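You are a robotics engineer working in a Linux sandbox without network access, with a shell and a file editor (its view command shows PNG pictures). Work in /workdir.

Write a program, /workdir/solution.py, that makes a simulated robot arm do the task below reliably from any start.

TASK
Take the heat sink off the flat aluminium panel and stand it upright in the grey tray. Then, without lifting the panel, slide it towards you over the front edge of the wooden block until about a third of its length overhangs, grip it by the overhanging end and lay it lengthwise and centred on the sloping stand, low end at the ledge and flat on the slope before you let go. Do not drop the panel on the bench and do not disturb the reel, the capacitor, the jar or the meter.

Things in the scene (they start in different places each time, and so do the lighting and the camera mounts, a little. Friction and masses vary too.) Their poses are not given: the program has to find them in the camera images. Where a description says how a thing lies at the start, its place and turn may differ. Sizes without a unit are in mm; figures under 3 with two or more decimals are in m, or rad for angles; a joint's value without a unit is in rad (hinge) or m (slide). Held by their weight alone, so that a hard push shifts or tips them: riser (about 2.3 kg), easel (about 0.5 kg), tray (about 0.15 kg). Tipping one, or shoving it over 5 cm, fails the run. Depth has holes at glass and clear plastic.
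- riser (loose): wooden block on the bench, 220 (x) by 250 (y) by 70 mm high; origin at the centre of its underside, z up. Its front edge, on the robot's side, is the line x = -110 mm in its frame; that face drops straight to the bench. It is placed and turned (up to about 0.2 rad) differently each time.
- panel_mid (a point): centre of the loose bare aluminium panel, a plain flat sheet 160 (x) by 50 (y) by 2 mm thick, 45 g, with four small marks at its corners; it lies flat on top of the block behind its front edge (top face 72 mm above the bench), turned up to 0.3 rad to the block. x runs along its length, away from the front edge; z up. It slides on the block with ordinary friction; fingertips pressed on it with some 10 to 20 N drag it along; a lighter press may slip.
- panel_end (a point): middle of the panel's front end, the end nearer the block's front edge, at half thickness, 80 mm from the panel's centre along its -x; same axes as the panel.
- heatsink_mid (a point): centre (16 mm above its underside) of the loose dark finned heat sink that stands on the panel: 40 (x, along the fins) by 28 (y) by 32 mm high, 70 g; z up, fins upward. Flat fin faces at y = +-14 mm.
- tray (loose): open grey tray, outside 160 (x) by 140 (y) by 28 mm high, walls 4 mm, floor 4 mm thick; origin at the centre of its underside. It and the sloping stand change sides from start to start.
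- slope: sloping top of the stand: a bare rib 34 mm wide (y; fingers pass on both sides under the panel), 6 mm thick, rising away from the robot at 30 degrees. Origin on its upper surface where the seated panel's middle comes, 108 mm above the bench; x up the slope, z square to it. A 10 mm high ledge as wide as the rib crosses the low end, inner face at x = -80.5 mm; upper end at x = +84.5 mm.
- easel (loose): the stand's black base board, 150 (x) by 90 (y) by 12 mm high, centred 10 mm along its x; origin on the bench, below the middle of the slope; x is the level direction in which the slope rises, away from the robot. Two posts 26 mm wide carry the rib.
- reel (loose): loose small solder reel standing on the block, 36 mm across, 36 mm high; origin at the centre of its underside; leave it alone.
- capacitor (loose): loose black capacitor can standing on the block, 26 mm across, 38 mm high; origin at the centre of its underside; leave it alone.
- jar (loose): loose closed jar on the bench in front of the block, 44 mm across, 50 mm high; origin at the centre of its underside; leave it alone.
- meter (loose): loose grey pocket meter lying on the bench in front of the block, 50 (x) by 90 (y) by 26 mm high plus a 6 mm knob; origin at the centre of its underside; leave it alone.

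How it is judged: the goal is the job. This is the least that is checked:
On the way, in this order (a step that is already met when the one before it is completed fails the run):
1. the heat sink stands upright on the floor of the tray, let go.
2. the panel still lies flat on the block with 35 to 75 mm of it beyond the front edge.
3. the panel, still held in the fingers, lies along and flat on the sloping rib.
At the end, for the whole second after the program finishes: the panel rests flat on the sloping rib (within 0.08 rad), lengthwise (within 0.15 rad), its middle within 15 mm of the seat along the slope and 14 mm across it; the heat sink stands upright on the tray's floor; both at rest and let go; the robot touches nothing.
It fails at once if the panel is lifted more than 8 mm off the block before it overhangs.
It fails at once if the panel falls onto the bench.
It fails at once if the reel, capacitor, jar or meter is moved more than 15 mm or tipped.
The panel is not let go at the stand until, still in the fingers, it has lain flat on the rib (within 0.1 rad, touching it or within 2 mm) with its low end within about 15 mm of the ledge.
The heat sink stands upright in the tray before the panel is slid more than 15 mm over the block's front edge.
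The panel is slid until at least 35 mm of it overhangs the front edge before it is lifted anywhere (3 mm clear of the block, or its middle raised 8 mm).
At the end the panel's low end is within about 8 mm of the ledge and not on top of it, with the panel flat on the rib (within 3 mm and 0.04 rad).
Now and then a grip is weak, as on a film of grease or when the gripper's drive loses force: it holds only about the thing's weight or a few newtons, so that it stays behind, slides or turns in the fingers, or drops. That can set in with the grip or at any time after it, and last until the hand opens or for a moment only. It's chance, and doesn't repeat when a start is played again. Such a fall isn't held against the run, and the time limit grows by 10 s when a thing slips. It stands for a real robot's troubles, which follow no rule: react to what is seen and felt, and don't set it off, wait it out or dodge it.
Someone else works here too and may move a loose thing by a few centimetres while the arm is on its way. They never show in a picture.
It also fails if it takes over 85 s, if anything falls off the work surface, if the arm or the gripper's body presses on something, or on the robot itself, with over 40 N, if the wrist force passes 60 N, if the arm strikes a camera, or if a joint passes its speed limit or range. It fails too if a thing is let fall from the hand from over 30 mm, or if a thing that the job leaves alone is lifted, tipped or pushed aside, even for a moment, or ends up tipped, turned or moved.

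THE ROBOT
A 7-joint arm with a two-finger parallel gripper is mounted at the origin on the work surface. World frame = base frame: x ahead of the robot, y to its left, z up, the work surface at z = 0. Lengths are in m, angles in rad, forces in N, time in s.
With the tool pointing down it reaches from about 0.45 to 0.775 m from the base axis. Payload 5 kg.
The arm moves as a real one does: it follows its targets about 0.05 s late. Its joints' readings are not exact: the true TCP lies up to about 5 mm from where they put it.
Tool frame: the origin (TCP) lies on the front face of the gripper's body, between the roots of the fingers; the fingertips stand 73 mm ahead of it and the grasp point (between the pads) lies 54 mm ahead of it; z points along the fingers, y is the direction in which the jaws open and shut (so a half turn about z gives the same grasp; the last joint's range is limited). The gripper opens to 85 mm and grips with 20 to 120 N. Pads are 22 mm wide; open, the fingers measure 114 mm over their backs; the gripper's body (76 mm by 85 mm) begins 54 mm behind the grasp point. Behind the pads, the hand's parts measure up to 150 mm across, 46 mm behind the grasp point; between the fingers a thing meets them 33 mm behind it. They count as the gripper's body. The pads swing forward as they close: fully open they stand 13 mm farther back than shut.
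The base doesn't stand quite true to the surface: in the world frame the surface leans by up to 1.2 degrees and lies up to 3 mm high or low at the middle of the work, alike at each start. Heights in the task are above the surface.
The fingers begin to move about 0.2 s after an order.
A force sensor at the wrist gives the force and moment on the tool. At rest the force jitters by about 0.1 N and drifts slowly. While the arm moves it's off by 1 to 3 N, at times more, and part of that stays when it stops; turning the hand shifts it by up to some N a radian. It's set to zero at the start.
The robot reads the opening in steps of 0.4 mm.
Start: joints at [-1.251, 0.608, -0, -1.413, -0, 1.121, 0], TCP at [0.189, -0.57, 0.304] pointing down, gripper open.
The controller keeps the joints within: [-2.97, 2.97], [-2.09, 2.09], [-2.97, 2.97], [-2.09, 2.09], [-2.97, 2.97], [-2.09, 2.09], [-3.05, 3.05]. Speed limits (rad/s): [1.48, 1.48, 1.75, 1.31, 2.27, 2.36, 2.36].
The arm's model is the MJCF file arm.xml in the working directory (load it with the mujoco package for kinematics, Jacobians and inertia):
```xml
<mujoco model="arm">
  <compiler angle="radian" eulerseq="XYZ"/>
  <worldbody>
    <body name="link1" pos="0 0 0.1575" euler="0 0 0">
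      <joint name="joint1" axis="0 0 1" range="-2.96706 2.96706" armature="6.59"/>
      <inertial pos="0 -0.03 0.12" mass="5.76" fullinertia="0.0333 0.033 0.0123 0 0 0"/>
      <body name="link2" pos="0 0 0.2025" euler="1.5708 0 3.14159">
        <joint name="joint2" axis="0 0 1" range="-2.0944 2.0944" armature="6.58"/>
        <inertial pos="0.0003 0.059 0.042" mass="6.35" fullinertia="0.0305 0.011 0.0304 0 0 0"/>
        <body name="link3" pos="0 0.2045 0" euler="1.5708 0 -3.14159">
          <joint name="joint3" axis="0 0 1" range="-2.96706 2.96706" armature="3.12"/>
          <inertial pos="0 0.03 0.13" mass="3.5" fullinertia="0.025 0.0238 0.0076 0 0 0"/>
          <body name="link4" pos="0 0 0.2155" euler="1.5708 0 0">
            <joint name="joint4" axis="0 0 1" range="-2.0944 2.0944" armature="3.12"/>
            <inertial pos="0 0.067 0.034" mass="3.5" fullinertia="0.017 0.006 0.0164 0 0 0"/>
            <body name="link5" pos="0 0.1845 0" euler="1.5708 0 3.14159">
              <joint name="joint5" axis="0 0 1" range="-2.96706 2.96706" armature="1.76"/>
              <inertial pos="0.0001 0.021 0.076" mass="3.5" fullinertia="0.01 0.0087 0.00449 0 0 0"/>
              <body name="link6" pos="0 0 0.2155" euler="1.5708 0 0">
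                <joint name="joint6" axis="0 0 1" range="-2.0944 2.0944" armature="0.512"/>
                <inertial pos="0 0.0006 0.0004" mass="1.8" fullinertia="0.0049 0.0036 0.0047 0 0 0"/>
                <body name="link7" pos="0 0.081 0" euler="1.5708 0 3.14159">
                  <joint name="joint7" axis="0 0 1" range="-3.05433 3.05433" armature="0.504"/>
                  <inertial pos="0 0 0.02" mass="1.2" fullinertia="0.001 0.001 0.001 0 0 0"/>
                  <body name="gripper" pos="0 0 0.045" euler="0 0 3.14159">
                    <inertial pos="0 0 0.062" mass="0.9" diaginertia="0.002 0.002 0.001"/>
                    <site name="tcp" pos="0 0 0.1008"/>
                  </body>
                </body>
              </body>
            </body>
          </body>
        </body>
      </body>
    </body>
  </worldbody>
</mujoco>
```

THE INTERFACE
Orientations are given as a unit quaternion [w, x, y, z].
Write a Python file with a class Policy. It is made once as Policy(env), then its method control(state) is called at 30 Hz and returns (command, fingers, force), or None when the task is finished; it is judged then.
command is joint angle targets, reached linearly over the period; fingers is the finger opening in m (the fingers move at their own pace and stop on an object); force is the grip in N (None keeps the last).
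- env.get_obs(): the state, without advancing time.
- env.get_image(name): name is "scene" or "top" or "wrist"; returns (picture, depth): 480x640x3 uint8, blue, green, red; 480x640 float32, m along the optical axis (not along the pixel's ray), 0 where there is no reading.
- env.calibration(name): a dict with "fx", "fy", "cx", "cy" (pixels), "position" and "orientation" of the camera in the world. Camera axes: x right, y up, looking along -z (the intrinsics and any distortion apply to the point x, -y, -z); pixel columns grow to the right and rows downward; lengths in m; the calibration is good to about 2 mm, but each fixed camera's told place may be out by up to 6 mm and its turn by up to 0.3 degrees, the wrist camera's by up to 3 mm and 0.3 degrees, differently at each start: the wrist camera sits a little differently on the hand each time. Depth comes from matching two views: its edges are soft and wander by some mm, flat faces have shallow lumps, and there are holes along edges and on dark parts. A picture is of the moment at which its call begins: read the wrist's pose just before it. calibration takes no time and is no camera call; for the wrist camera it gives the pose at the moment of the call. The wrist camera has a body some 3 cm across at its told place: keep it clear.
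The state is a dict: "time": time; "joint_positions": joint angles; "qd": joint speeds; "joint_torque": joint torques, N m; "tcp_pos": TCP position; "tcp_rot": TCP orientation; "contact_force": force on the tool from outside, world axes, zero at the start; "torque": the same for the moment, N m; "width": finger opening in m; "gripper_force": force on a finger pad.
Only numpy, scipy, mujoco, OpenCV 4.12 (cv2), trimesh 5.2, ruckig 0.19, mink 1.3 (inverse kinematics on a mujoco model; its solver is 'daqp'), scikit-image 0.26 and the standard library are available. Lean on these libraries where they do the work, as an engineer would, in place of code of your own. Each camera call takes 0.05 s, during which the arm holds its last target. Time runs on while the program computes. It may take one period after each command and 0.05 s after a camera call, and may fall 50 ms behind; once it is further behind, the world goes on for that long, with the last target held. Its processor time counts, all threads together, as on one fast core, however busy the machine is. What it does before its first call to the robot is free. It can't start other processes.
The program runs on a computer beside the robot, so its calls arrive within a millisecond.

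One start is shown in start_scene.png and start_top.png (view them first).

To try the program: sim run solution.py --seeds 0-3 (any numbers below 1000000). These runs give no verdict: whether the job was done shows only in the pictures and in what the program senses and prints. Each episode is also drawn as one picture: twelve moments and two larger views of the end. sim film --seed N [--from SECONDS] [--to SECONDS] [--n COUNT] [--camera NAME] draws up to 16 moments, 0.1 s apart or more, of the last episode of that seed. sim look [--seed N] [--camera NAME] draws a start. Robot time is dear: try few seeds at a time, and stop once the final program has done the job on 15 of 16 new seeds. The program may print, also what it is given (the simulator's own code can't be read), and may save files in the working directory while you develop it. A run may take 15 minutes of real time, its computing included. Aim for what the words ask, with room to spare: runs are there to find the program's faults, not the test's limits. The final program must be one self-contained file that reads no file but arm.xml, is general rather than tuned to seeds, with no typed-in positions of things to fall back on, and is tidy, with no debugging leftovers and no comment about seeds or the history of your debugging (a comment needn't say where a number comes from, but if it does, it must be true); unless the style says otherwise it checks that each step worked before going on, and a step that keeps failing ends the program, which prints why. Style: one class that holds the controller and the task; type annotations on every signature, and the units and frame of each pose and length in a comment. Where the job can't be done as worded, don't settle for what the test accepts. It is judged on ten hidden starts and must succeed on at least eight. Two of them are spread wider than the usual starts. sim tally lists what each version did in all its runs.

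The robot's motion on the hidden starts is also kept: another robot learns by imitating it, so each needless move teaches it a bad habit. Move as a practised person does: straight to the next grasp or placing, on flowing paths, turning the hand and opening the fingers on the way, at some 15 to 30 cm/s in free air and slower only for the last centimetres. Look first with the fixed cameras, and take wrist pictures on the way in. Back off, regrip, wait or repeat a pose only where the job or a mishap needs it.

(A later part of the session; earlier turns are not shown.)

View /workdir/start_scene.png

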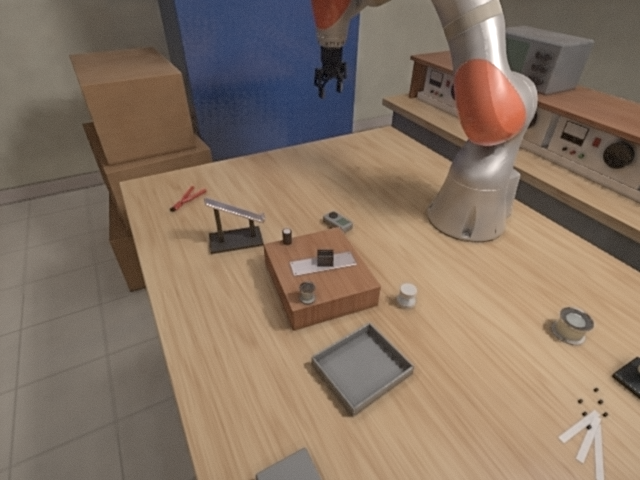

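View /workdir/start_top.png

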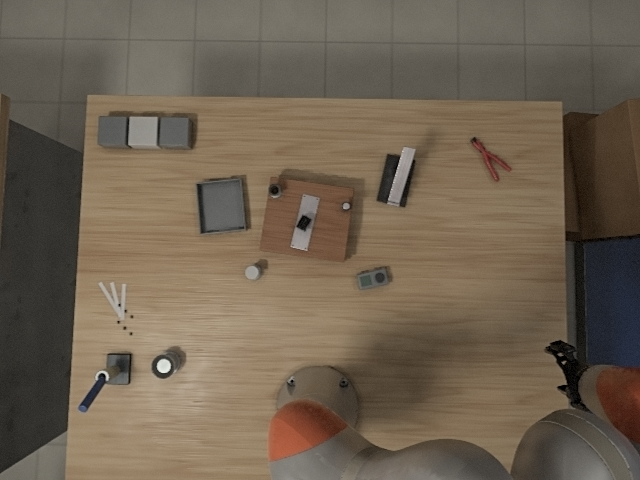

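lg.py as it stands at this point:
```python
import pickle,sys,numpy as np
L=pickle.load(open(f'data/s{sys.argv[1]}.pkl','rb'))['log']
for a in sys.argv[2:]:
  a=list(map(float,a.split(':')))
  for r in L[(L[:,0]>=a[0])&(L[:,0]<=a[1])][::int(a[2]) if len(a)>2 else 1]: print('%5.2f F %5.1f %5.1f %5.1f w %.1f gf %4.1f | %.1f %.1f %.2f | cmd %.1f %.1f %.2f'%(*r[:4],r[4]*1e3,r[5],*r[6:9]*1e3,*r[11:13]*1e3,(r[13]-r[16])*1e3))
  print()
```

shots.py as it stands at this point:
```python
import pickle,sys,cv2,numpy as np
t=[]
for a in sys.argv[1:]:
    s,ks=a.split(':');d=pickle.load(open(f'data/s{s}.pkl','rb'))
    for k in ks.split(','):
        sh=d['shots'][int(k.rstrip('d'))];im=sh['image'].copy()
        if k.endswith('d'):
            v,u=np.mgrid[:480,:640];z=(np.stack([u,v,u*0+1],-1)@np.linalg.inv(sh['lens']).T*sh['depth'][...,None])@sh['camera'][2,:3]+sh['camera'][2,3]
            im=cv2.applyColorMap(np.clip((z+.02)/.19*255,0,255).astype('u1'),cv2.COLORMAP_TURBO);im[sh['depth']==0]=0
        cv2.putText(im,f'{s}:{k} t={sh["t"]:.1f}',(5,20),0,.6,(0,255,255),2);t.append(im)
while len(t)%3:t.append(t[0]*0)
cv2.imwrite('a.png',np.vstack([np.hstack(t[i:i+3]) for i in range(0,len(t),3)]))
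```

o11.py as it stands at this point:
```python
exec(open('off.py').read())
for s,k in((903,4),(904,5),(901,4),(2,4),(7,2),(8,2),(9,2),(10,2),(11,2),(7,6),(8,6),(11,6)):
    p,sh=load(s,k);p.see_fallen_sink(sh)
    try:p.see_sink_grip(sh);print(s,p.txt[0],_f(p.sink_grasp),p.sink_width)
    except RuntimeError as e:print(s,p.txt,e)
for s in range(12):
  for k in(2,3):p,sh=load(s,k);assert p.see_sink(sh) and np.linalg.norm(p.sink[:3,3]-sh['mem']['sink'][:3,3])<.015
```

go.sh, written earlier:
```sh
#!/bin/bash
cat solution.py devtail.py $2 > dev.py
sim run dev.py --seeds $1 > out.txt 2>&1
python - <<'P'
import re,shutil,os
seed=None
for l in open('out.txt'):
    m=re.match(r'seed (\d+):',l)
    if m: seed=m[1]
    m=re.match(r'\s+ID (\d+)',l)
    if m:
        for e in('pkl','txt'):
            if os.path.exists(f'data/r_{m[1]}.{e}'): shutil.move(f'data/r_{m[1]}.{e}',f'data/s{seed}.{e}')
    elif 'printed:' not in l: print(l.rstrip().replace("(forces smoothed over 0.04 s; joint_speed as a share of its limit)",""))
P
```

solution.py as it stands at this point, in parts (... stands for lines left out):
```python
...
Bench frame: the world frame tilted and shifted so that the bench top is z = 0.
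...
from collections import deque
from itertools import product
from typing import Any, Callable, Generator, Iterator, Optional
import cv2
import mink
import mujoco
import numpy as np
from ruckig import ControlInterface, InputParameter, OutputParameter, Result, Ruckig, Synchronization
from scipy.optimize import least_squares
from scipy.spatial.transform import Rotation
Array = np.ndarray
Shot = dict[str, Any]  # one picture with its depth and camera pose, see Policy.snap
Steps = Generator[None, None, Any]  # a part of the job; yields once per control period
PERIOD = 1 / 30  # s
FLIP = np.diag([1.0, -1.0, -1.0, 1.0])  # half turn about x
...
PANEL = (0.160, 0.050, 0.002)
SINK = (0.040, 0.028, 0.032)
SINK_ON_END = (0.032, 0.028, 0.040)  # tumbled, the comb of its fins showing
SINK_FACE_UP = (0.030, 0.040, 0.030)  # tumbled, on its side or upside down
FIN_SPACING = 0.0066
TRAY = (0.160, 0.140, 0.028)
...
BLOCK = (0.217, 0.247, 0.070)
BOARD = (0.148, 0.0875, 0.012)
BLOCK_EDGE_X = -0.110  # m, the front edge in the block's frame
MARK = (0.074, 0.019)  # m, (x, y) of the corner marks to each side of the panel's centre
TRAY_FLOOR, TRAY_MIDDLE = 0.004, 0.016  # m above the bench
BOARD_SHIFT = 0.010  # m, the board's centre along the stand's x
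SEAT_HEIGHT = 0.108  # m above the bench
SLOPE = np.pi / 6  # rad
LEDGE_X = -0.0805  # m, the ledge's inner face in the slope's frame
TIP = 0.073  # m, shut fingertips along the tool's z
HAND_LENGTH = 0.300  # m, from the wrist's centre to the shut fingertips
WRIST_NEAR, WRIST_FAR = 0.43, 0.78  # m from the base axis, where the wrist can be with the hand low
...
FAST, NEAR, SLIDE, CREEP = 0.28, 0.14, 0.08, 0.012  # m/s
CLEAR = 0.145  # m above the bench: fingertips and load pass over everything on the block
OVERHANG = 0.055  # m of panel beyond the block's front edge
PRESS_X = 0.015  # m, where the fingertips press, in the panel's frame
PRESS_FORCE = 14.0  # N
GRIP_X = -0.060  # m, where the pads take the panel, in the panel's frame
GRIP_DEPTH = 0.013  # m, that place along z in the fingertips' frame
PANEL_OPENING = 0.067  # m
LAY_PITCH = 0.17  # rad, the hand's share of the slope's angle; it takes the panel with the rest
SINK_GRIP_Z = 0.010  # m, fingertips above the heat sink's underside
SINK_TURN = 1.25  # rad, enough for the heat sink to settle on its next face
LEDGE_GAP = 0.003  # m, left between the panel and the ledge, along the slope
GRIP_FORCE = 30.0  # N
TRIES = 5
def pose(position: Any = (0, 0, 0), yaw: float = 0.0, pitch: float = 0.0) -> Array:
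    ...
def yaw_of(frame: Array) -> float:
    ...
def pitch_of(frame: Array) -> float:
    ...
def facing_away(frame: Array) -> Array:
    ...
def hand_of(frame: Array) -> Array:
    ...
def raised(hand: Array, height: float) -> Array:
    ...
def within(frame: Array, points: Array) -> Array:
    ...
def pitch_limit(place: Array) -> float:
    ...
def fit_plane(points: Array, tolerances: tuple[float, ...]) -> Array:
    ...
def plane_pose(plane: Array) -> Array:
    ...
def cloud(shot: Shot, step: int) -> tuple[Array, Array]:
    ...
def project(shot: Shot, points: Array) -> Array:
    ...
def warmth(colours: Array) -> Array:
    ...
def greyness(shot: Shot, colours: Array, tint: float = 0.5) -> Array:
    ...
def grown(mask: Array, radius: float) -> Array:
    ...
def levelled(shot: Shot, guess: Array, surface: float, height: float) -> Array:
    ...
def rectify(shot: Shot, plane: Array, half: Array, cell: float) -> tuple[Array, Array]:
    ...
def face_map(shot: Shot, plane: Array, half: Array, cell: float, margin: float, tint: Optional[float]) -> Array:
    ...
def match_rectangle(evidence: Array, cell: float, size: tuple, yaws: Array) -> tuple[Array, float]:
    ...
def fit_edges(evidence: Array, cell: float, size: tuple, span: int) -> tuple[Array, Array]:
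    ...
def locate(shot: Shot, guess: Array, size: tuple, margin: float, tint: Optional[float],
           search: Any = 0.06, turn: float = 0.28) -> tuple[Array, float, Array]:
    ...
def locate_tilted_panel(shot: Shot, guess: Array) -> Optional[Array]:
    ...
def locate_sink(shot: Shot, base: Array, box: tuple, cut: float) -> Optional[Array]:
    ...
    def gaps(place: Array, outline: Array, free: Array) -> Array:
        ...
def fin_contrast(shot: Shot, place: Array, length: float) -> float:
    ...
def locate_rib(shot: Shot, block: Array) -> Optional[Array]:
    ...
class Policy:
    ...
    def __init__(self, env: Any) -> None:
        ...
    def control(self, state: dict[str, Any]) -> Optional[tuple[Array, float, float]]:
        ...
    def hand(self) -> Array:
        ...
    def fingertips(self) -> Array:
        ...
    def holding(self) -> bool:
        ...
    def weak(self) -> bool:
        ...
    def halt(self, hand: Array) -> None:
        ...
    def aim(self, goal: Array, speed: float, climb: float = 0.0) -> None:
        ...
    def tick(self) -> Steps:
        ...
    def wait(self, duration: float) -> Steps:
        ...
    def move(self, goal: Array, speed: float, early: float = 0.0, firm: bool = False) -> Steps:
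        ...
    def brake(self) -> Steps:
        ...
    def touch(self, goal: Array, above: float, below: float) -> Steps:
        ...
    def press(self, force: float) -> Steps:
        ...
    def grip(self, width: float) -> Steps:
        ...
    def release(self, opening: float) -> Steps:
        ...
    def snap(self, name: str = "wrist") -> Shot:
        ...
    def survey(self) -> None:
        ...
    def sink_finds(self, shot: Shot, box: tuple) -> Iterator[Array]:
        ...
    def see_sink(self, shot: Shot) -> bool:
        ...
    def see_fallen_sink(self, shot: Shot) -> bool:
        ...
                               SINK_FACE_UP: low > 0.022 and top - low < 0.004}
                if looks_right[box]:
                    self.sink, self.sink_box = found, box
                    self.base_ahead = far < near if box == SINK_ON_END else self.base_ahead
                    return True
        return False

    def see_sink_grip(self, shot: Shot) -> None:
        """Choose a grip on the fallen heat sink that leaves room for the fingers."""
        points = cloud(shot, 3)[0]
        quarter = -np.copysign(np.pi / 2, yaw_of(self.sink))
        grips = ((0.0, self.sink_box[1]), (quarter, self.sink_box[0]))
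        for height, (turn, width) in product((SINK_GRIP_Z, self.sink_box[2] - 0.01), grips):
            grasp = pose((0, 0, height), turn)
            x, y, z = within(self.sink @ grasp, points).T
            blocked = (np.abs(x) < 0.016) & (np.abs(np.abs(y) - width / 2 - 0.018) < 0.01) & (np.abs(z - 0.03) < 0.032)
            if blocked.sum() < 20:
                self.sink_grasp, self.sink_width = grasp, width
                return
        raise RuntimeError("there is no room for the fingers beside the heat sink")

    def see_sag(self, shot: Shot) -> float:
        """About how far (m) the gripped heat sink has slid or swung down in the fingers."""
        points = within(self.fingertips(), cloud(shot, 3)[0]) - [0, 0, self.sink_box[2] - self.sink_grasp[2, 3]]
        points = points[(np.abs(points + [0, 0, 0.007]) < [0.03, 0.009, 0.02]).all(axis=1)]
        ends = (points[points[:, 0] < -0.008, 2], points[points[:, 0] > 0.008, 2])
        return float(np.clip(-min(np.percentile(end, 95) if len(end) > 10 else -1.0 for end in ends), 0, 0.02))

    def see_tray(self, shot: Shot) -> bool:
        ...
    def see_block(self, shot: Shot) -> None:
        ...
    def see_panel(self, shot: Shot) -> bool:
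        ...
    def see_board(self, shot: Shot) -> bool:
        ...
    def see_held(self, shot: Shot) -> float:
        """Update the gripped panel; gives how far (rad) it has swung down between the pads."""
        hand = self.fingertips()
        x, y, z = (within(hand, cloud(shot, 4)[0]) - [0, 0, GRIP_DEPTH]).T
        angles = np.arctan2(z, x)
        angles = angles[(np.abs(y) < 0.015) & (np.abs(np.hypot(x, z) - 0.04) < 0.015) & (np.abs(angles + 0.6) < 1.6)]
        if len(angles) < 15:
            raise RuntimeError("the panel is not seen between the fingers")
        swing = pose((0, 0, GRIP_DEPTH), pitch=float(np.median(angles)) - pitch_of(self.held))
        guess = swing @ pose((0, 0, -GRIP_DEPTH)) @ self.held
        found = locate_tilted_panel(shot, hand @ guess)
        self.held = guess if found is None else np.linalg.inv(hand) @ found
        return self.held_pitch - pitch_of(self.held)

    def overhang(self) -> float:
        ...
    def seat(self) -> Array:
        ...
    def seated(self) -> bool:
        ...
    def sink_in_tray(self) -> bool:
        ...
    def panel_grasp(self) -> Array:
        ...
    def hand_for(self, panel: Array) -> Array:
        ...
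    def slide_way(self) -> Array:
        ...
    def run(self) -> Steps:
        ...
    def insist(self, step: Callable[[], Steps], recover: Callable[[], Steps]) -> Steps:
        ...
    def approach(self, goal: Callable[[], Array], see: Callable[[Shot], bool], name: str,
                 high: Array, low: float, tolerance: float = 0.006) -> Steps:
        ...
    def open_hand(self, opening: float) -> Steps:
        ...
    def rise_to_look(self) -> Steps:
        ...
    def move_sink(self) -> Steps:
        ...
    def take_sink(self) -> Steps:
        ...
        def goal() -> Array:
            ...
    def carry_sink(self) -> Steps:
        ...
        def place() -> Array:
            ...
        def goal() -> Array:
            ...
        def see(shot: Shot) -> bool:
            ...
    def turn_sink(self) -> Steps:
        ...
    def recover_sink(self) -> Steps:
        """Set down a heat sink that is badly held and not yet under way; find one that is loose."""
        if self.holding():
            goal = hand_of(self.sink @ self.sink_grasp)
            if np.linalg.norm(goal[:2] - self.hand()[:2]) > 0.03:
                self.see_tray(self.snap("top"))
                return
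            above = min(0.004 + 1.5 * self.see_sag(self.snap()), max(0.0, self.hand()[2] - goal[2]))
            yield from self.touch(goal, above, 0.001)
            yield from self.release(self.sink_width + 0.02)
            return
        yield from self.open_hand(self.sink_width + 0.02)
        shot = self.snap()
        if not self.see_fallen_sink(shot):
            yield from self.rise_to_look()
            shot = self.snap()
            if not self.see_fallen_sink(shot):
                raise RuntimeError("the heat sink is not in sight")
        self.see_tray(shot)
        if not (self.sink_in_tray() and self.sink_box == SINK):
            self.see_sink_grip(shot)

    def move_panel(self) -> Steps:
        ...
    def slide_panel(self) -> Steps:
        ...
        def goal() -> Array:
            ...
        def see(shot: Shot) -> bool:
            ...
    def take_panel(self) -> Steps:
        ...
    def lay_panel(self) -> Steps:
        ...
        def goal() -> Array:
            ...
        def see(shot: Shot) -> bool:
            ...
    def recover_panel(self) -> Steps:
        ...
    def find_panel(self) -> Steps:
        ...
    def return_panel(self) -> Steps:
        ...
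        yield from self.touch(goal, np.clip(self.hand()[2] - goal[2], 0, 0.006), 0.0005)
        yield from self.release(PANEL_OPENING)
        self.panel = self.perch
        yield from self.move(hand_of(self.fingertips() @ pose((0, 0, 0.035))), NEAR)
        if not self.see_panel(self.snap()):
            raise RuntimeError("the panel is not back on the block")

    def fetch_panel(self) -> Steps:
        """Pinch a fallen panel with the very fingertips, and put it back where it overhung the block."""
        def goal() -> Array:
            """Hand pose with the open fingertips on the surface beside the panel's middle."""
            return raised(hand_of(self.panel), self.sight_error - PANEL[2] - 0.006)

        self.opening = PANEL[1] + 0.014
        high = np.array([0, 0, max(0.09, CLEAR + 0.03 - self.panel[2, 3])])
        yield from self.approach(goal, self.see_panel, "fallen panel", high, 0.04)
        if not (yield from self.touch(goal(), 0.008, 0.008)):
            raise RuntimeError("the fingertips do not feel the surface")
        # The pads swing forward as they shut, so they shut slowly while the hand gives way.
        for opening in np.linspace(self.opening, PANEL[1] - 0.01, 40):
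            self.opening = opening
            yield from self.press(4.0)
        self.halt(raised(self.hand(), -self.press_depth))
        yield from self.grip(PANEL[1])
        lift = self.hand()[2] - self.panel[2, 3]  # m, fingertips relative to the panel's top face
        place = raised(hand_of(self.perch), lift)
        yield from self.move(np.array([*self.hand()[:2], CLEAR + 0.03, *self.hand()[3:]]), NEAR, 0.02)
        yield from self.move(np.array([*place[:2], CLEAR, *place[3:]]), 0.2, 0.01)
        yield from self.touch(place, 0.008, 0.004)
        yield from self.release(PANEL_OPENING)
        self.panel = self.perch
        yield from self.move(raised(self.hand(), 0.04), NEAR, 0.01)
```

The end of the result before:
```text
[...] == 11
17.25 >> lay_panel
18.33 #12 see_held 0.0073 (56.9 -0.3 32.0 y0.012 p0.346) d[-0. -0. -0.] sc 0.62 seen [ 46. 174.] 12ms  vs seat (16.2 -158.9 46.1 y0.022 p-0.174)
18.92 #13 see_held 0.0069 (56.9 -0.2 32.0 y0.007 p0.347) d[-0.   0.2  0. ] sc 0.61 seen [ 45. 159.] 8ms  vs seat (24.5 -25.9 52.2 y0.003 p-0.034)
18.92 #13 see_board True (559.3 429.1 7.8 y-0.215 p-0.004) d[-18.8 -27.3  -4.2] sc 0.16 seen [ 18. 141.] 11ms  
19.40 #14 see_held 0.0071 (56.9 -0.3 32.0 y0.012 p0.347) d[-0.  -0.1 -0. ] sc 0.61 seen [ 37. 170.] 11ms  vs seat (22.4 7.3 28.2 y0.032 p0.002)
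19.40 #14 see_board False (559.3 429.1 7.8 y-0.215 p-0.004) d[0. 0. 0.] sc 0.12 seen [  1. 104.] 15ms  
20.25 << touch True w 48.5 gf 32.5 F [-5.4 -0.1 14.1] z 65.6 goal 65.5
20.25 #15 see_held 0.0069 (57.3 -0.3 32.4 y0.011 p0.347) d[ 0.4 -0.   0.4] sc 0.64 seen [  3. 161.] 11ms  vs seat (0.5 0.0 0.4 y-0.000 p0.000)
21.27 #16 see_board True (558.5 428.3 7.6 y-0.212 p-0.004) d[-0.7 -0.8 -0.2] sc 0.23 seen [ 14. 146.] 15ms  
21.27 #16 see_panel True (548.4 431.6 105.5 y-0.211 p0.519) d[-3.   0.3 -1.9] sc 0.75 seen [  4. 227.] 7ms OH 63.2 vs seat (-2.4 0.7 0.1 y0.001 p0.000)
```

```bash
cd /workdir; grep 'grip None' data/s7.txt data/s10.txt; python lg.py 7 16.0:17.0:2; python lg.py 10 15.1:15.9:2 17.7:18.6:2; sim film --seed 8 --from 18.2 --to 20.6 --n 12; python shots.py 8:13,14,15
```

View /workdir/a.png

```text
data/s7.txt: 4.84 << grip None w 27.3 gf 30.6 F [-0.6  0.3  2.5] z 77.8 
data/s7.txt:16.46 << grip None w 48.5 gf 31.2 F [-0.9  0.5  1.3] z 55.7 
data/s7.txt:19.06 << grip None w 48.5 gf 31.1 F [-0.8  0.3  1.2] z 55.3 
data/s10.txt: 4.21 << grip None w 27.7 gf 30.3 F [ 0.2 -0.4  2.1] z 79.4 
data/s10.txt:15.29 << grip None w 48.5 gf 31.7 F [-0.4 -0.1  1.3] z 61.1 
data/s10.txt:18.06 << grip None w 48.5 gf 31.6 F [-0.1 -0.4  1.5] z 60.9 
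data/s10.txt:20.82 << grip None w 48.5 gf 31.7 F [-0.1 -0.7  1.2] z 60.9 
16.02 F  -1.4   0.4  -0.4 w 67.1 gf  0.0 | 421.2 103.3 62.16 | cmd 418.6 102.7 57.10
16.09 F  -1.2  -0.1  -1.2 w 67.1 gf  0.0 | 418.9 102.8 57.73 | cmd 417.4 102.2 55.78
16.16 F  -1.5   0.3  -0.6 w 67.1 gf  0.0 | 417.5 102.2 55.90 | cmd 417.3 102.1 55.65
16.23 F  -0.8   0.2  -0.4 w 67.1 gf  0.0 | 417.2 102.0 55.60 | cmd 417.3 102.1 55.65
16.29 F  -0.6   0.5  -0.2 w 58.7 gf  0.0 | 417.2 102.0 55.63 | cmd 417.3 102.1 55.65
16.36 F  -0.5   0.3   0.8 w 48.9 gf 19.6 | 417.3 102.1 55.65 | cmd 417.3 102.1 55.65
16.43 F  -0.5   0.5   1.5 w 48.5 gf 31.2 | 417.3 102.1 55.68 | cmd 417.3 102.1 55.65
16.49 F  -0.7   0.3   1.3 w 48.5 gf 31.2 | 417.3 102.1 55.68 | cmd 417.3 102.1 55.90
16.56 F  -0.2   0.2  -0.0 w 48.5 gf 31.1 | 417.3 102.1 55.87 | cmd 417.3 102.1 57.63
16.62 F  -0.3   0.5  -2.2 w 48.9 gf 26.6 | 417.2 102.0 57.22 | cmd 417.3 102.1 62.14
16.69 F   0.5   0.8  -1.8 w 50.0 gf  2.2 | 417.2 102.0 61.11 | cmd 417.3 102.1 69.51
16.76 F   0.1   0.5  -2.0 w 49.6 gf  0.3 | 417.2 102.0 67.91 | cmd 417.3 102.1 78.52
16.82 F  -0.2   0.6  -0.1 w 40.2 gf  0.0 | 417.2 102.1 76.68 | cmd 417.3 102.1 87.67
16.89 F  -0.8  -0.5   0.5 w 29.6 gf  0.0 | 417.3 102.1 85.91 | cmd 417.3 102.1 95.49
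16.96 F  -0.8   0.2   1.5 w 19.0 gf  0.0 | 417.3 102.1 94.08 | cmd 417.3 102.1 100.62

15.12 F   0.1  -0.6  -0.2 w 58.7 gf  0.0 | 412.1 13.5 61.07 | cmd 412.1 13.5 61.09
15.19 F  -0.1  -0.5   0.5 w 48.9 gf 19.3 | 412.1 13.5 61.09 | cmd 412.1 13.5 61.09
15.26 F  -0.2  -0.3   1.4 w 48.5 gf 31.7 | 412.1 13.5 61.11 | cmd 412.1 13.5 61.09
15.32 F  -0.1  -0.6   1.1 w 48.5 gf 31.7 | 412.1 13.5 61.12 | cmd 412.1 13.5 61.33
15.39 F   0.3  -0.3  -0.5 w 48.5 gf 31.3 | 412.2 13.5 61.30 | cmd 412.1 13.5 63.06
15.46 F   0.1  -0.4  -1.4 w 49.3 gf 17.7 | 412.0 13.5 62.67 | cmd 412.1 13.5 67.57
15.53 F   0.5  -0.5  -2.3 w 50.0 gf  1.8 | 412.1 13.5 66.56 | cmd 412.1 13.5 75.19
15.59 F   0.3  -0.7  -1.3 w 49.3 gf  0.0 | 412.1 13.5 73.54 | cmd 412.1 13.5 85.31
15.66 F  -0.0  -0.3  -0.7 w 39.4 gf  0.0 | 412.1 13.5 83.21 | cmd 412.1 13.5 96.53
15.72 F  -0.7  -0.5   0.6 w 28.8 gf  0.0 | 412.1 13.5 94.31 | cmd 412.1 13.5 107.36
15.79 F   0.6  -0.6   0.4 w 18.2 gf  0.0 | 412.2 13.5 105.31 | cmd 412.1 13.5 116.33
15.86 F   0.5  -0.2   1.3 w 7.6 gf  0.0 | 412.2 13.5 114.74 | cmd 412.1 13.5 122.34

17.73 F  -1.0  -0.5  -1.0 w 67.1 gf  0.0 | 414.1 14.6 61.99 | cmd 413.2 15.1 60.87
17.79 F  -0.4  -0.1  -0.4 w 67.1 gf  0.0 | 413.2 15.0 60.90 | cmd 413.2 15.1 60.85
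17.86 F   0.0  -0.4  -0.3 w 63.7 gf  0.0 | 413.1 15.2 60.80 | cmd 413.2 15.1 60.85
17.93 F   0.1  -0.5  -0.1 w 53.8 gf  0.0 | 413.1 15.1 60.84 | cmd 413.2 15.1 60.85
17.99 F  -0.2  -0.3   1.7 w 48.5 gf 31.6 | 413.1 15.1 60.87 | cmd 413.2 15.1 60.85
18.06 F  -0.1  -0.4   1.5 w 48.5 gf 31.6 | 413.2 15.2 60.88 | cmd 413.2 15.1 60.88
18.12 F  -0.1  -0.5   1.0 w 48.5 gf 31.6 | 413.1 15.1 60.92 | cmd 413.2 15.1 61.68
18.19 F   0.2  -0.9  -1.3 w 48.5 gf 31.2 | 413.1 15.1 61.51 | cmd 413.2 15.1 64.69
18.26 F   0.2  -0.8  -2.2 w 48.5 gf 30.8 | 413.1 15.1 64.00 | cmd 413.2 15.1 70.76
18.32 F   0.6  -0.5  -1.6 w 47.8 gf  1.4 | 413.1 15.1 69.43 | cmd 413.2 15.1 79.78
18.39 F   0.2   0.3  -1.3 w 37.5 gf  0.0 | 413.1 15.1 77.87 | cmd 413.2 15.1 90.64
18.46 F  -1.0  -0.8  -0.3 w 26.9 gf  0.0 | 413.1 15.1 88.44 | cmd 413.2 15.1 101.85
18.52 F   0.4  -0.5   0.3 w 16.3 gf  0.0 | 413.2 15.1 99.68 | cmd 413.2 15.1 111.93
18.59 F  -0.4  -0.1   0.5 w 5.3 gf  0.0 | 413.2 15.1 110.07 | cmd 413.2 15.1 119.48

picture: /workdir/pics/part_1_8.png
```

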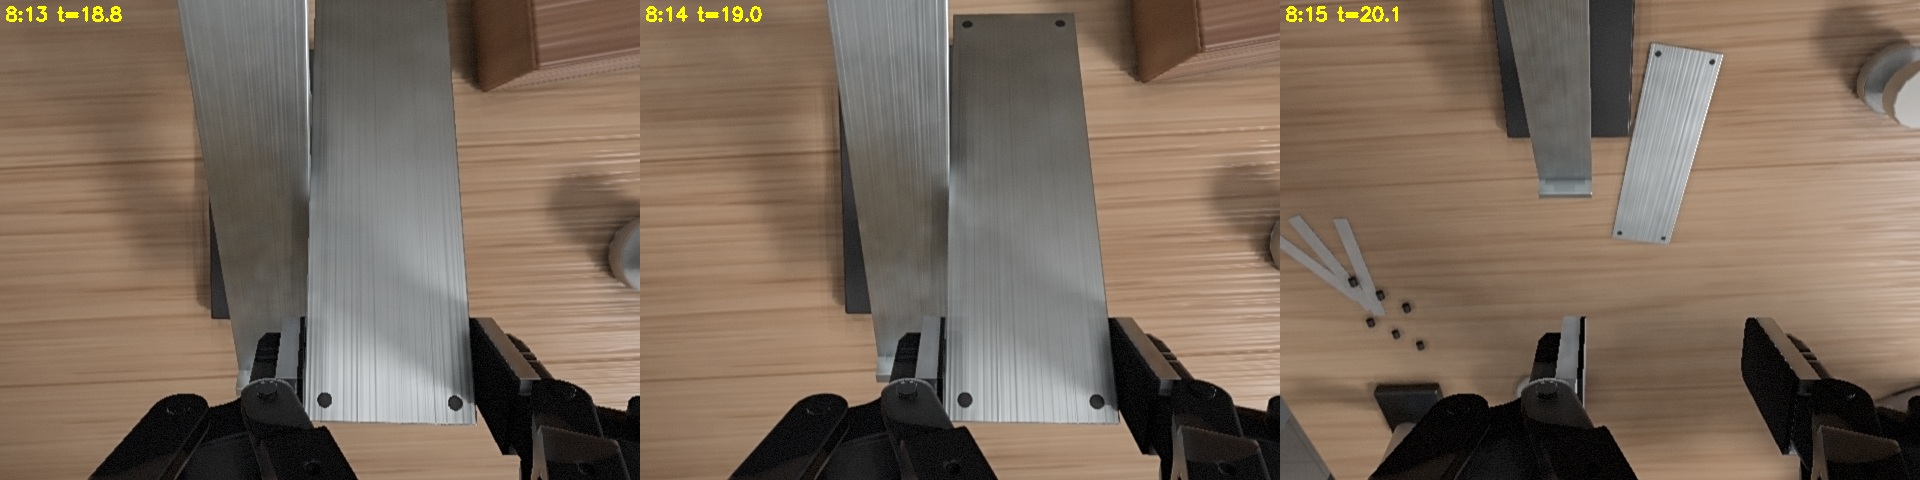

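```bash
cd /workdir; python - <<'E'
s=open('solution.py').read()
def rep(a,b,n=1):
    global s
    assert s.count(a)>=1,a
    s=s.replace(a,b)
def between(a,b,new):
    global s
    i=s.index(a);j=s.index(b,i);s=s[:i]+new+s[j:]
rep('''            raise RuntimeError("the panel is not seen between''','''            self.load = None
            raise RuntimeError("the panel is not seen between''')
between("    def see_sink_grip(","    def see_sag(",'''    def see_room(self, shot: Shot, grasp: Array, width: float) -> bool:
        """Whether the hand fits with its fingertips at a pose, opened around a thing of width (m)."""
        points = cloud(shot, 3)[0]
        x, y, z = within(grasp, points[within(self.fingertips(), points)[:, 2] < -0.01]).T
        fingers = (np.abs(x) < 0.016) & (np.abs(np.abs(y) - width / 2 - 0.018) < 0.01) & (z > -0.002)
        body = (np.abs(x) < 0.042) & (np.abs(y) < 0.07) & (z > 0.062)
        return bool(((fingers | body) & (z < 0.1)).sum() < 20)

    def choose_sink_grasp(self, shot: Shot) -> None:
        """Choose a grip on the fallen heat sink that there is room for."""
        quarter = -np.copysign(np.pi / 2, yaw_of(self.sink))
        grips = ((0.0, self.sink_box[1]), (quarter, self.sink_box[0]))
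        for height, (turn, width) in product((SINK_GRIP_Z, self.sink_box[2] - 0.01), grips):
            if self.see_room(shot, self.sink @ pose((0, 0, height), turn), width):
                self.sink_grasp, self.sink_width = pose((0, 0, height), turn), width
                return
        raise RuntimeError("there is no room for the fingers beside the heat sink")

''')
rep("self.see_sink_grip(shot)","self.choose_sink_grasp(shot)")
between("    def fetch_panel(","        self.opening = PANEL[1] + 0.014",'''    def fetch_panel(self) -> Steps:
        """Pinch a fallen panel with the very fingertips, and put it back where it overhung the block."""
        shot = self.snap()
        for along in (0.0, -0.025, 0.025, -0.05, 0.05):
            if self.see_room(shot, self.panel @ pose((along, 0, 0.006)), PANEL[1]):
                break
        else:
            raise RuntimeError("there is no room for the fingers beside the panel")

        def goal() -> Array:
            """Hand pose with the open fingertips, which stand back by 6 mm, on the surface."""
            return raised(hand_of(self.panel @ pose((along, 0, 0))), self.sight_error - PANEL[2] - 0.006)

''')
rep('''        lift = self.hand()[2] - self.panel[2, 3]  # m, fingertips relative to the panel's top face
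        place = raised(hand_of(self.perch), lift)
''','''        place = raised(hand_of(self.perch @ pose((along, 0, 0))), self.hand()[2] - goal()[2] - PANEL[2] - 0.006 + self.sight_error)
''')
rep('''        place = raised(hand_of(self.perch @ pose((along, 0, 0))), self.hand()[2] - goal()[2] - PANEL[2] - 0.006 + self.sight_error)
''','''        place = hand_of(self.perch @ pose((along, 0, within(self.panel, self.hand()[:3])[2])))
''')
open('solution.py','w').write(s)
E
sed -i 's/see_sink_grip/choose_sink_grasp/' o11.py; python o11.py | cut -c1-30,120-
(cat inj.py; echo "PLAN={'381098':(.05,1.5,.3,.054),'416175':(.05,1.1,.3,.054),'420934':(.05,1.5,.12,.0501),'391088':(.05,2.4,.3,.054)};GREASE=('420934',)") > i1.py; ./go.sh 7,8,10,11 i1.py | grep -v drawn; for s in 7 8 10 11; do echo == $s; sed -n '/<< take_panel/,$p' data/s$s.txt | cut -c1-170 | grep -v 'brake\|<< .*panel None w' | head -32; done
```

```text
903  7.57 #4 see_fallen_sink Tse)  (0.0 0.0 10.0 y-0.000 p0.000) 0.028
904  7.76 #5 see_fallen_sink T True)  (0.0 0.0 30.0 y-0.000 p0.000) 0.028
901  7.10 #4 see_fallen_sink Tlse)  (0.0 0.0 10.0 y-1.571 p-0.000) 0.04
2  6.38 #4 see_fallen_sink Tru  (0.0 0.0 10.0 y-0.000 p0.000) 0.028
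7  3.31 #2 see_fallen_sink Tru  (0.0 0.0 10.0 y-0.000 p0.000) 0.028
8  3.53 #2 see_fallen_sink Tru  (0.0 0.0 10.0 y-0.000 p0.000) 0.028
9  3.10 #2 see_fallen_sink Tru  (0.0 0.0 10.0 y-0.000 p0.000) 0.028
10  2.74 #2 see_fallen_sink Tre)  (0.0 0.0 22.0 y-0.000 p0.000) 0.028
11  3.13 #2 see_fallen_sink Trse)  (0.0 0.0 10.0 y-0.000 p0.000) 0.028
7  9.88 #6 see_fallen_sink Tru  (0.0 0.0 10.0 y-0.000 p0.000) 0.028
8 10.27 #6 see_fallen_sink Tru)  (0.0 0.0 22.0 y-1.571 p-0.000) 0.04
11 10.03 #6 see_fallen_sink Tr)  (0.0 0.0 10.0 y-0.000 p0.000) 0.028
seed 7: ran (37.2 s, 0.18 s of it while the program computed)
  peaks : {'wrist_N': 26.21, 'joint_speed': 0.44}
    At 17.5 s: the grip is weak
seed 8: ran (27.32 s, 1.13 s of it while the program computed)
  peaks : {'wrist_N': 23.79, 'joint_speed': 0.58}; upsets: ['tray was moved 16 mm at 7.0 s']
    At 18.5 s: the load slipped out of the fingers
    At 20.5 s: the panel is not seen lying flat anywhere
    At 22.3 s: the panel is not seen lying flat anywhere
    At 24.1 s: the panel is not seen lying flat anywhere
    At 25.6 s: the panel is not seen lying flat anywhere
    Stopped at 26.0 s: move_panel failed 5 times
seed 10: ran (24.12 s, 0.1 s of it while the program computed)
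  peaks : {'wrist_N': 15.53, 'joint_speed': 0.4}
    At 15.7 s: the load slipped out of the fingers
seed 11: ran (22.55 s, 0.15 s of it while the program computed)
  peaks : {'wrist_N': 21.2, 'joint_speed': 0.61}
    At 19.1 s: the load slipped out of the fingers
4 run
== 7
16.42 >> lay_panel
18.07 >> recover_panel
18.07 >> find_panel
18.07 >> open_hand
18.67 << open_hand None w 58.0 gf 0.0 F [-0.7  0.1  0.2] z 125.0 
18.67 #12 see_panel False (480.7 114.7 68.2 y0.201 p-0.007) d[0. 0. 0.] sc 0.00 seen [0. 0.] 15ms OH 54.8 
18.67 >> rise_to_look
19.55 << rise_to_look None w 67.1 gf 0.0 F [-0.2  0.  -0. ] z 200.1 
19.55 #13 see_board True (629.5 -277.6 7.1 y0.205 p-0.005) d[ 0.9  7.4 -4.9] sc 0.61 seen [132. 145.] 16ms  
19.55 #13 see_panel False (621.4 -279.5 106.2 y0.205 p0.519) d[0. 0. 0.] sc 0.51 seen [ 2. 58.] 7ms OH -133.3 vs seat (0.0 0.0 0.0 y0.000 p-0.000)
19.55 >> move_panel
19.55 >> fetch_panel
19.55 #15 see_room True   0ms  
20.15 #16 see_panel True (566.8 -131.4 -2.3 y0.211 p-0.005) d[-0.  -0.1 -0.1] sc 1.00 seen [ 93. 315.] 12ms OH -55.3 
21.30 #17 see_panel True (567.5 -131.7 -2.3 y0.210 p-0.005) d[ 0.7 -0.3 -0. ] sc 0.96 seen [ 91. 307.] 13ms OH -56.0 
22.65 << touch True w 64.1 gf 11.1 F [-5.   1.4 22.2] z -10.4 goal -10.1
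24.38 << grip None w 48.1 gf 30.6 F [-0.8  4.9  4.5] z -6.8 
28.82 << touch True w 48.1 gf 42.5 F [-6.1 -0.9 26.5] z 63.2 goal 63.6
29.52 >> take_panel
30.25 #18 see_panel True (480.0 115.7 68.0 y0.204 p-0.006) d[-0.7  1.  -0.1] sc 0.75 seen [ 43. 253.] 11ms OH 55.6 
30.25 #18 see_block None (571.1 133.3 65.5 y-0.096 p-0.007) d[-0.1  0.3 -0. ] sc 0.20 seen [43.  2.] 11ms  
31.13 << grip None w 48.5 gf 31.2 F [-0.4  0.3  1.4] z 55.5 
31.57 #19 see_held 0.0063 (56.3 0.2 33.8 y-0.005 p0.347) d[ 0.3  0.3 -0.7] sc 0.61 seen [ 39. 161.] 7ms  vs seat (-52.2 416.1 27.6 y-0.007 p-0.454)
31.57 >> lay_panel
32.95 #20 see_held 0.005 (56.3 0.2 33.8 y-0.001 p0.349) d[-0. -0.  0.] sc 0.61 seen [ 25. 161.] 11ms  vs seat (6.0 133.0 55.1 y0.001 p-0.143)
33.53 #21 see_held 0.0048 (56.3 0.2 33.8 y-0.005 p0.349) d[-0.  0.  0.] sc 0.62 seen [ 45. 159.] 11ms  vs seat (23.4 1.6 53.6 y-0.004 p-0.028)
33.53 #21 see_board True (629.1 -279.5 7.3 y0.207 p-0.004) d[-0.4 -1.9  0.2] sc 0.15 seen [  9. 146.] 11ms  
33.98 #22 see_held 0.0052 (56.3 0.3 33.8 y-0.000 p0.348) d[ 0.  0. -0.] sc 0.62 seen [ 45. 158.] 15ms  vs seat (18.6 -5.1 31.1 y0.002 p-0.001)
33.98 #22 see_board True (629.8 -279.4 7.4 y0.209 p-0.004) d[0.8 0.1 0.1] sc 0.25 seen [  9. 146.] 11ms  
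34.83 << touch True w 48.5 gf 32.0 F [-6.9  0.4 13.2] z 63.4 goal 63.5
34.83 #23 see_held 0.004 (56.2 0.3 34.1 y-0.001 p0.350) d[-0.1  0.   0.3] sc 0.65 seen [ 13. 156.] 12ms  vs seat (-0.1 -0.1 0.2 y0.000 p0.001)
35.85 #24 see_board True (629.9 -279.5 7.4 y0.212 p-0.004) d[ 0.1 -0.1  0. ] sc 0.23 seen [ 14. 146.] 15ms  
== 8
17.68 >> lay_panel
18.17 #12 see_held 0.0046 (55.9 0.3 34.7 y-0.007 p0.349) d[-0. -0. -0.] sc 0.62 seen [ 46. 169.] 15ms  vs seat (75.8 -146.6 -0.5 y0.011 p-0.275)
18.98 >> recover_panel
18.98 >> find_panel
18.98 >> open_hand
19.58 << open_hand None w 58.0 gf 0.0 F [ 1.2  0.  -0.1] z 125.1 
19.58 #13 see_panel False (573.3 187.5 66.9 y-0.024 p-0.005) d[0. 0. 0.] sc 0.09 seen [0. 0.] 11ms OH 58.7 
19.58 >> rise_to_look
20.47 << rise_to_look None w 67.1 gf 0.0 F [ 1.4  0.2 -0.2] z 200.0 
20.47 #14 see_board True (492.2 378.8 7.6 y-0.069 p-0.007) d[-7.7  6.2 -4.4] sc 0.40 seen [ 66. 162.] 15ms  
20.47 #14 see_panel False (484.1 379.5 106.6 y-0.069 p0.516) d[0. 0. 0.] sc 0.58 seen [15. 50.] 7ms OH 113.0 vs seat (-0.0 0.0 0.0 y0.000 p-0.000)
20.85 >> recover_panel
20.85 >> find_panel
20.85 >> open_hand
21.45 << open_hand None w 67.1 gf 0.0 F [ 1.3  0.1 -0.2] z 200.0 
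21.45 #16 see_panel False (484.1 379.5 106.6 y-0.069 p0.516) d[0. 0. 0.] sc 0.56 seen [17. 58.] 8ms OH 113.0 vs seat (-0.0 0.0 0.0 y0.000 p-0.000)
21.45 >> rise_to_look
22.27 << rise_to_look None w 67.1 gf 0.0 F [1.2 0.3 0.2] z 260.0 
22.27 #17 see_board True (491.8 379.2 8.0 y-0.072 p-0.008) d[-0.4  0.4  0.4] sc 0.50 seen [110. 144.] 15ms  
22.27 #17 see_panel False (483.8 379.9 107.0 y-0.072 p0.516) d[0. 0. 0.] sc 0.56 seen [25. 60.] 12ms OH 113.3 vs seat (0.0 -0.0 -0.0 y-0.000 p-0.000)
22.65 >> recover_panel
22.65 >> find_panel
22.65 >> open_hand
23.25 << open_hand None w 67.1 gf 0.0 F [ 1.4  0.  -0.3] z 260.0 
23.25 #19 see_panel False (483.8 379.9 107.0 y-0.072 p0.516) d[0. 0. 0.] sc 0.53 seen [19. 53.] 10ms OH 113.3 vs seat (0.0 -0.0 -0.0 y-0.000 p-0.000)
23.25 >> rise_to_look
24.07 << rise_to_look None w 67.1 gf 0.0 F [1.5 0.1 0. ] z 320.0 
24.07 #20 see_board True (491.9 378.9 8.3 y-0.069 p-0.008) d[ 0.1 -0.3  0.3] sc 0.55 seen [112. 143.] 11ms  
24.07 #20 see_panel False (483.8 379.6 107.4 y-0.069 p0.516) d[0. 0. 0.] sc 0.57 seen [17. 70.] 8ms OH 113.3 vs seat (0.0 0.0 -0.0 y0.000 p0.000)
24.48 >> recover_panel
24.48 >> find_panel
24.48 >> open_hand
== 10
18.55 >> lay_panel
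19.87 #14 see_held 0.0064 (56.7 0.4 31.2 y-0.018 p0.347) d[-0.  0.  0.] sc 0.62 seen [ 44. 167.] 12ms  vs seat (11.0 118.5 51.5 y-0.181 p-0.139)
20.45 #15 see_held 0.0061 (56.7 0.5 31.1 y-0.015 p0.348) d[-0.  0. -0.] sc 0.62 seen [ 47. 157.] 12ms  vs seat (24.2 -1.9 53.0 y-0.030 p-0.026)
20.45 #15 see_board True (596.9 -333.4 9.2 y0.219 p-0.001) d[-1.8  3.7 -2.8] sc 0.24 seen [ 36. 146.] 15ms  
20.93 #16 see_held 0.0057 (57.1 0.4 31.3 y-0.016 p0.348) d[ 0.4 -0.   0.1] sc 0.63 seen [ 47. 153.] 11ms  vs seat (18.1 -6.6 29.8 y-0.012 p0.001)
20.93 #16 see_board True (596.6 -333.8 9.4 y0.220 p-0.001) d[-0.3 -0.4  0.1] sc 0.26 seen [  9. 146.] 15ms  
21.75 << touch True w 48.5 gf 31.9 F [-2.5 -0.4  6.2] z 68.1 goal 67.6
21.75 #17 see_held 0.0038 (57.0 0.5 31.5 y-0.016 p0.350) d[-0.1  0.1  0.2] sc 0.65 seen [  1. 163.] 11ms  vs seat (0.2 -0.1 0.7 y-0.003 p0.002)
22.77 #18 see_board True (597.4 -333.7 9.3 y0.222 p-0.001) d[ 0.8  0.2 -0.1] sc 0.22 seen [ 14. 144.] 15ms  
22.77 #18 see_panel True (585.7 -336.3 107.0 y0.219 p0.522) d[-2.3 -0.1 -2. ] sc 0.76 seen [  0. 235.] 11ms OH -110.8 vs seat (-3.5 0.4 0.5 y-0.003 p-0.001)
== 11
17.05 >> lay_panel
18.03 #12 see_held 0.0083 (56.9 -0.3 32.0 y0.013 p0.345) d[-0.   0.1 -0. ] sc 0.60 seen [ 41. 168.] 11ms  vs seat (35.5 -157.4 33.9 y0.066 p-0.185)
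18.62 #13 see_held 0.0086 (56.9 -0.3 32.0 y0.015 p0.345) d[-0. -0. -0.] sc 0.61 seen [ 44. 165.] 11ms  vs seat (27.0 -26.4 50.5 y0.023 p-0.037)
18.62 #13 see_board True (559.5 429.3 7.6 y-0.215 p-0.004) d[ 1.5  2.9 -4.4] sc 0.20 seen [ 17. 146.] 15ms  
19.33 >> recover_panel
19.33 >> find_panel
19.33 >> open_hand
19.93 << open_hand None w 67.1 gf 0.0 F [0.1 0.4 0.2] z 87.3 
19.93 #14 see_panel False (508.5 105.1 70.1 y-0.076 p-0.002) d[0. 0. 0.] sc 0.00 seen [0. 0.] 12ms OH 54.9 
19.93 >> rise_to_look
21.15 << rise_to_look None w 67.1 gf 0.0 F [1.2 0.4 0.7] z 199.9 
21.15 #15 see_board True (558.0 428.2 8.2 y-0.214 p-0.005) d[-1.5 -1.1  0.6] sc 0.45 seen [ 74. 145.] 15ms  
21.15 #15 see_panel True (546.0 425.9 106.1 y-0.218 p0.515) d[-3.8 -4.3 -1.1] sc 0.88 seen [ 13. 251.] 10ms OH 65.6 vs seat (-3.0 -5.0 0.4 y-0.003 p-0.004)
21.15 >> move_panel
Traceback (most recent call last):
  File "/workdir/o11.py", line 7, in <module>
    for k in(2,3):p,sh=load(s,k);assert p.see_sink(sh) and np.linalg.norm(p.sink[:3,3]-sh['mem']['sink'][:3,3])<.015
                                        ^^^^^^^^^^^^^^^^^^^^^^^^^^^^^^^^^^^^^^^^^^^^^^^^^^^^^^^^^^^^^^^^^^^^^^^^^^^^
AssertionError
```

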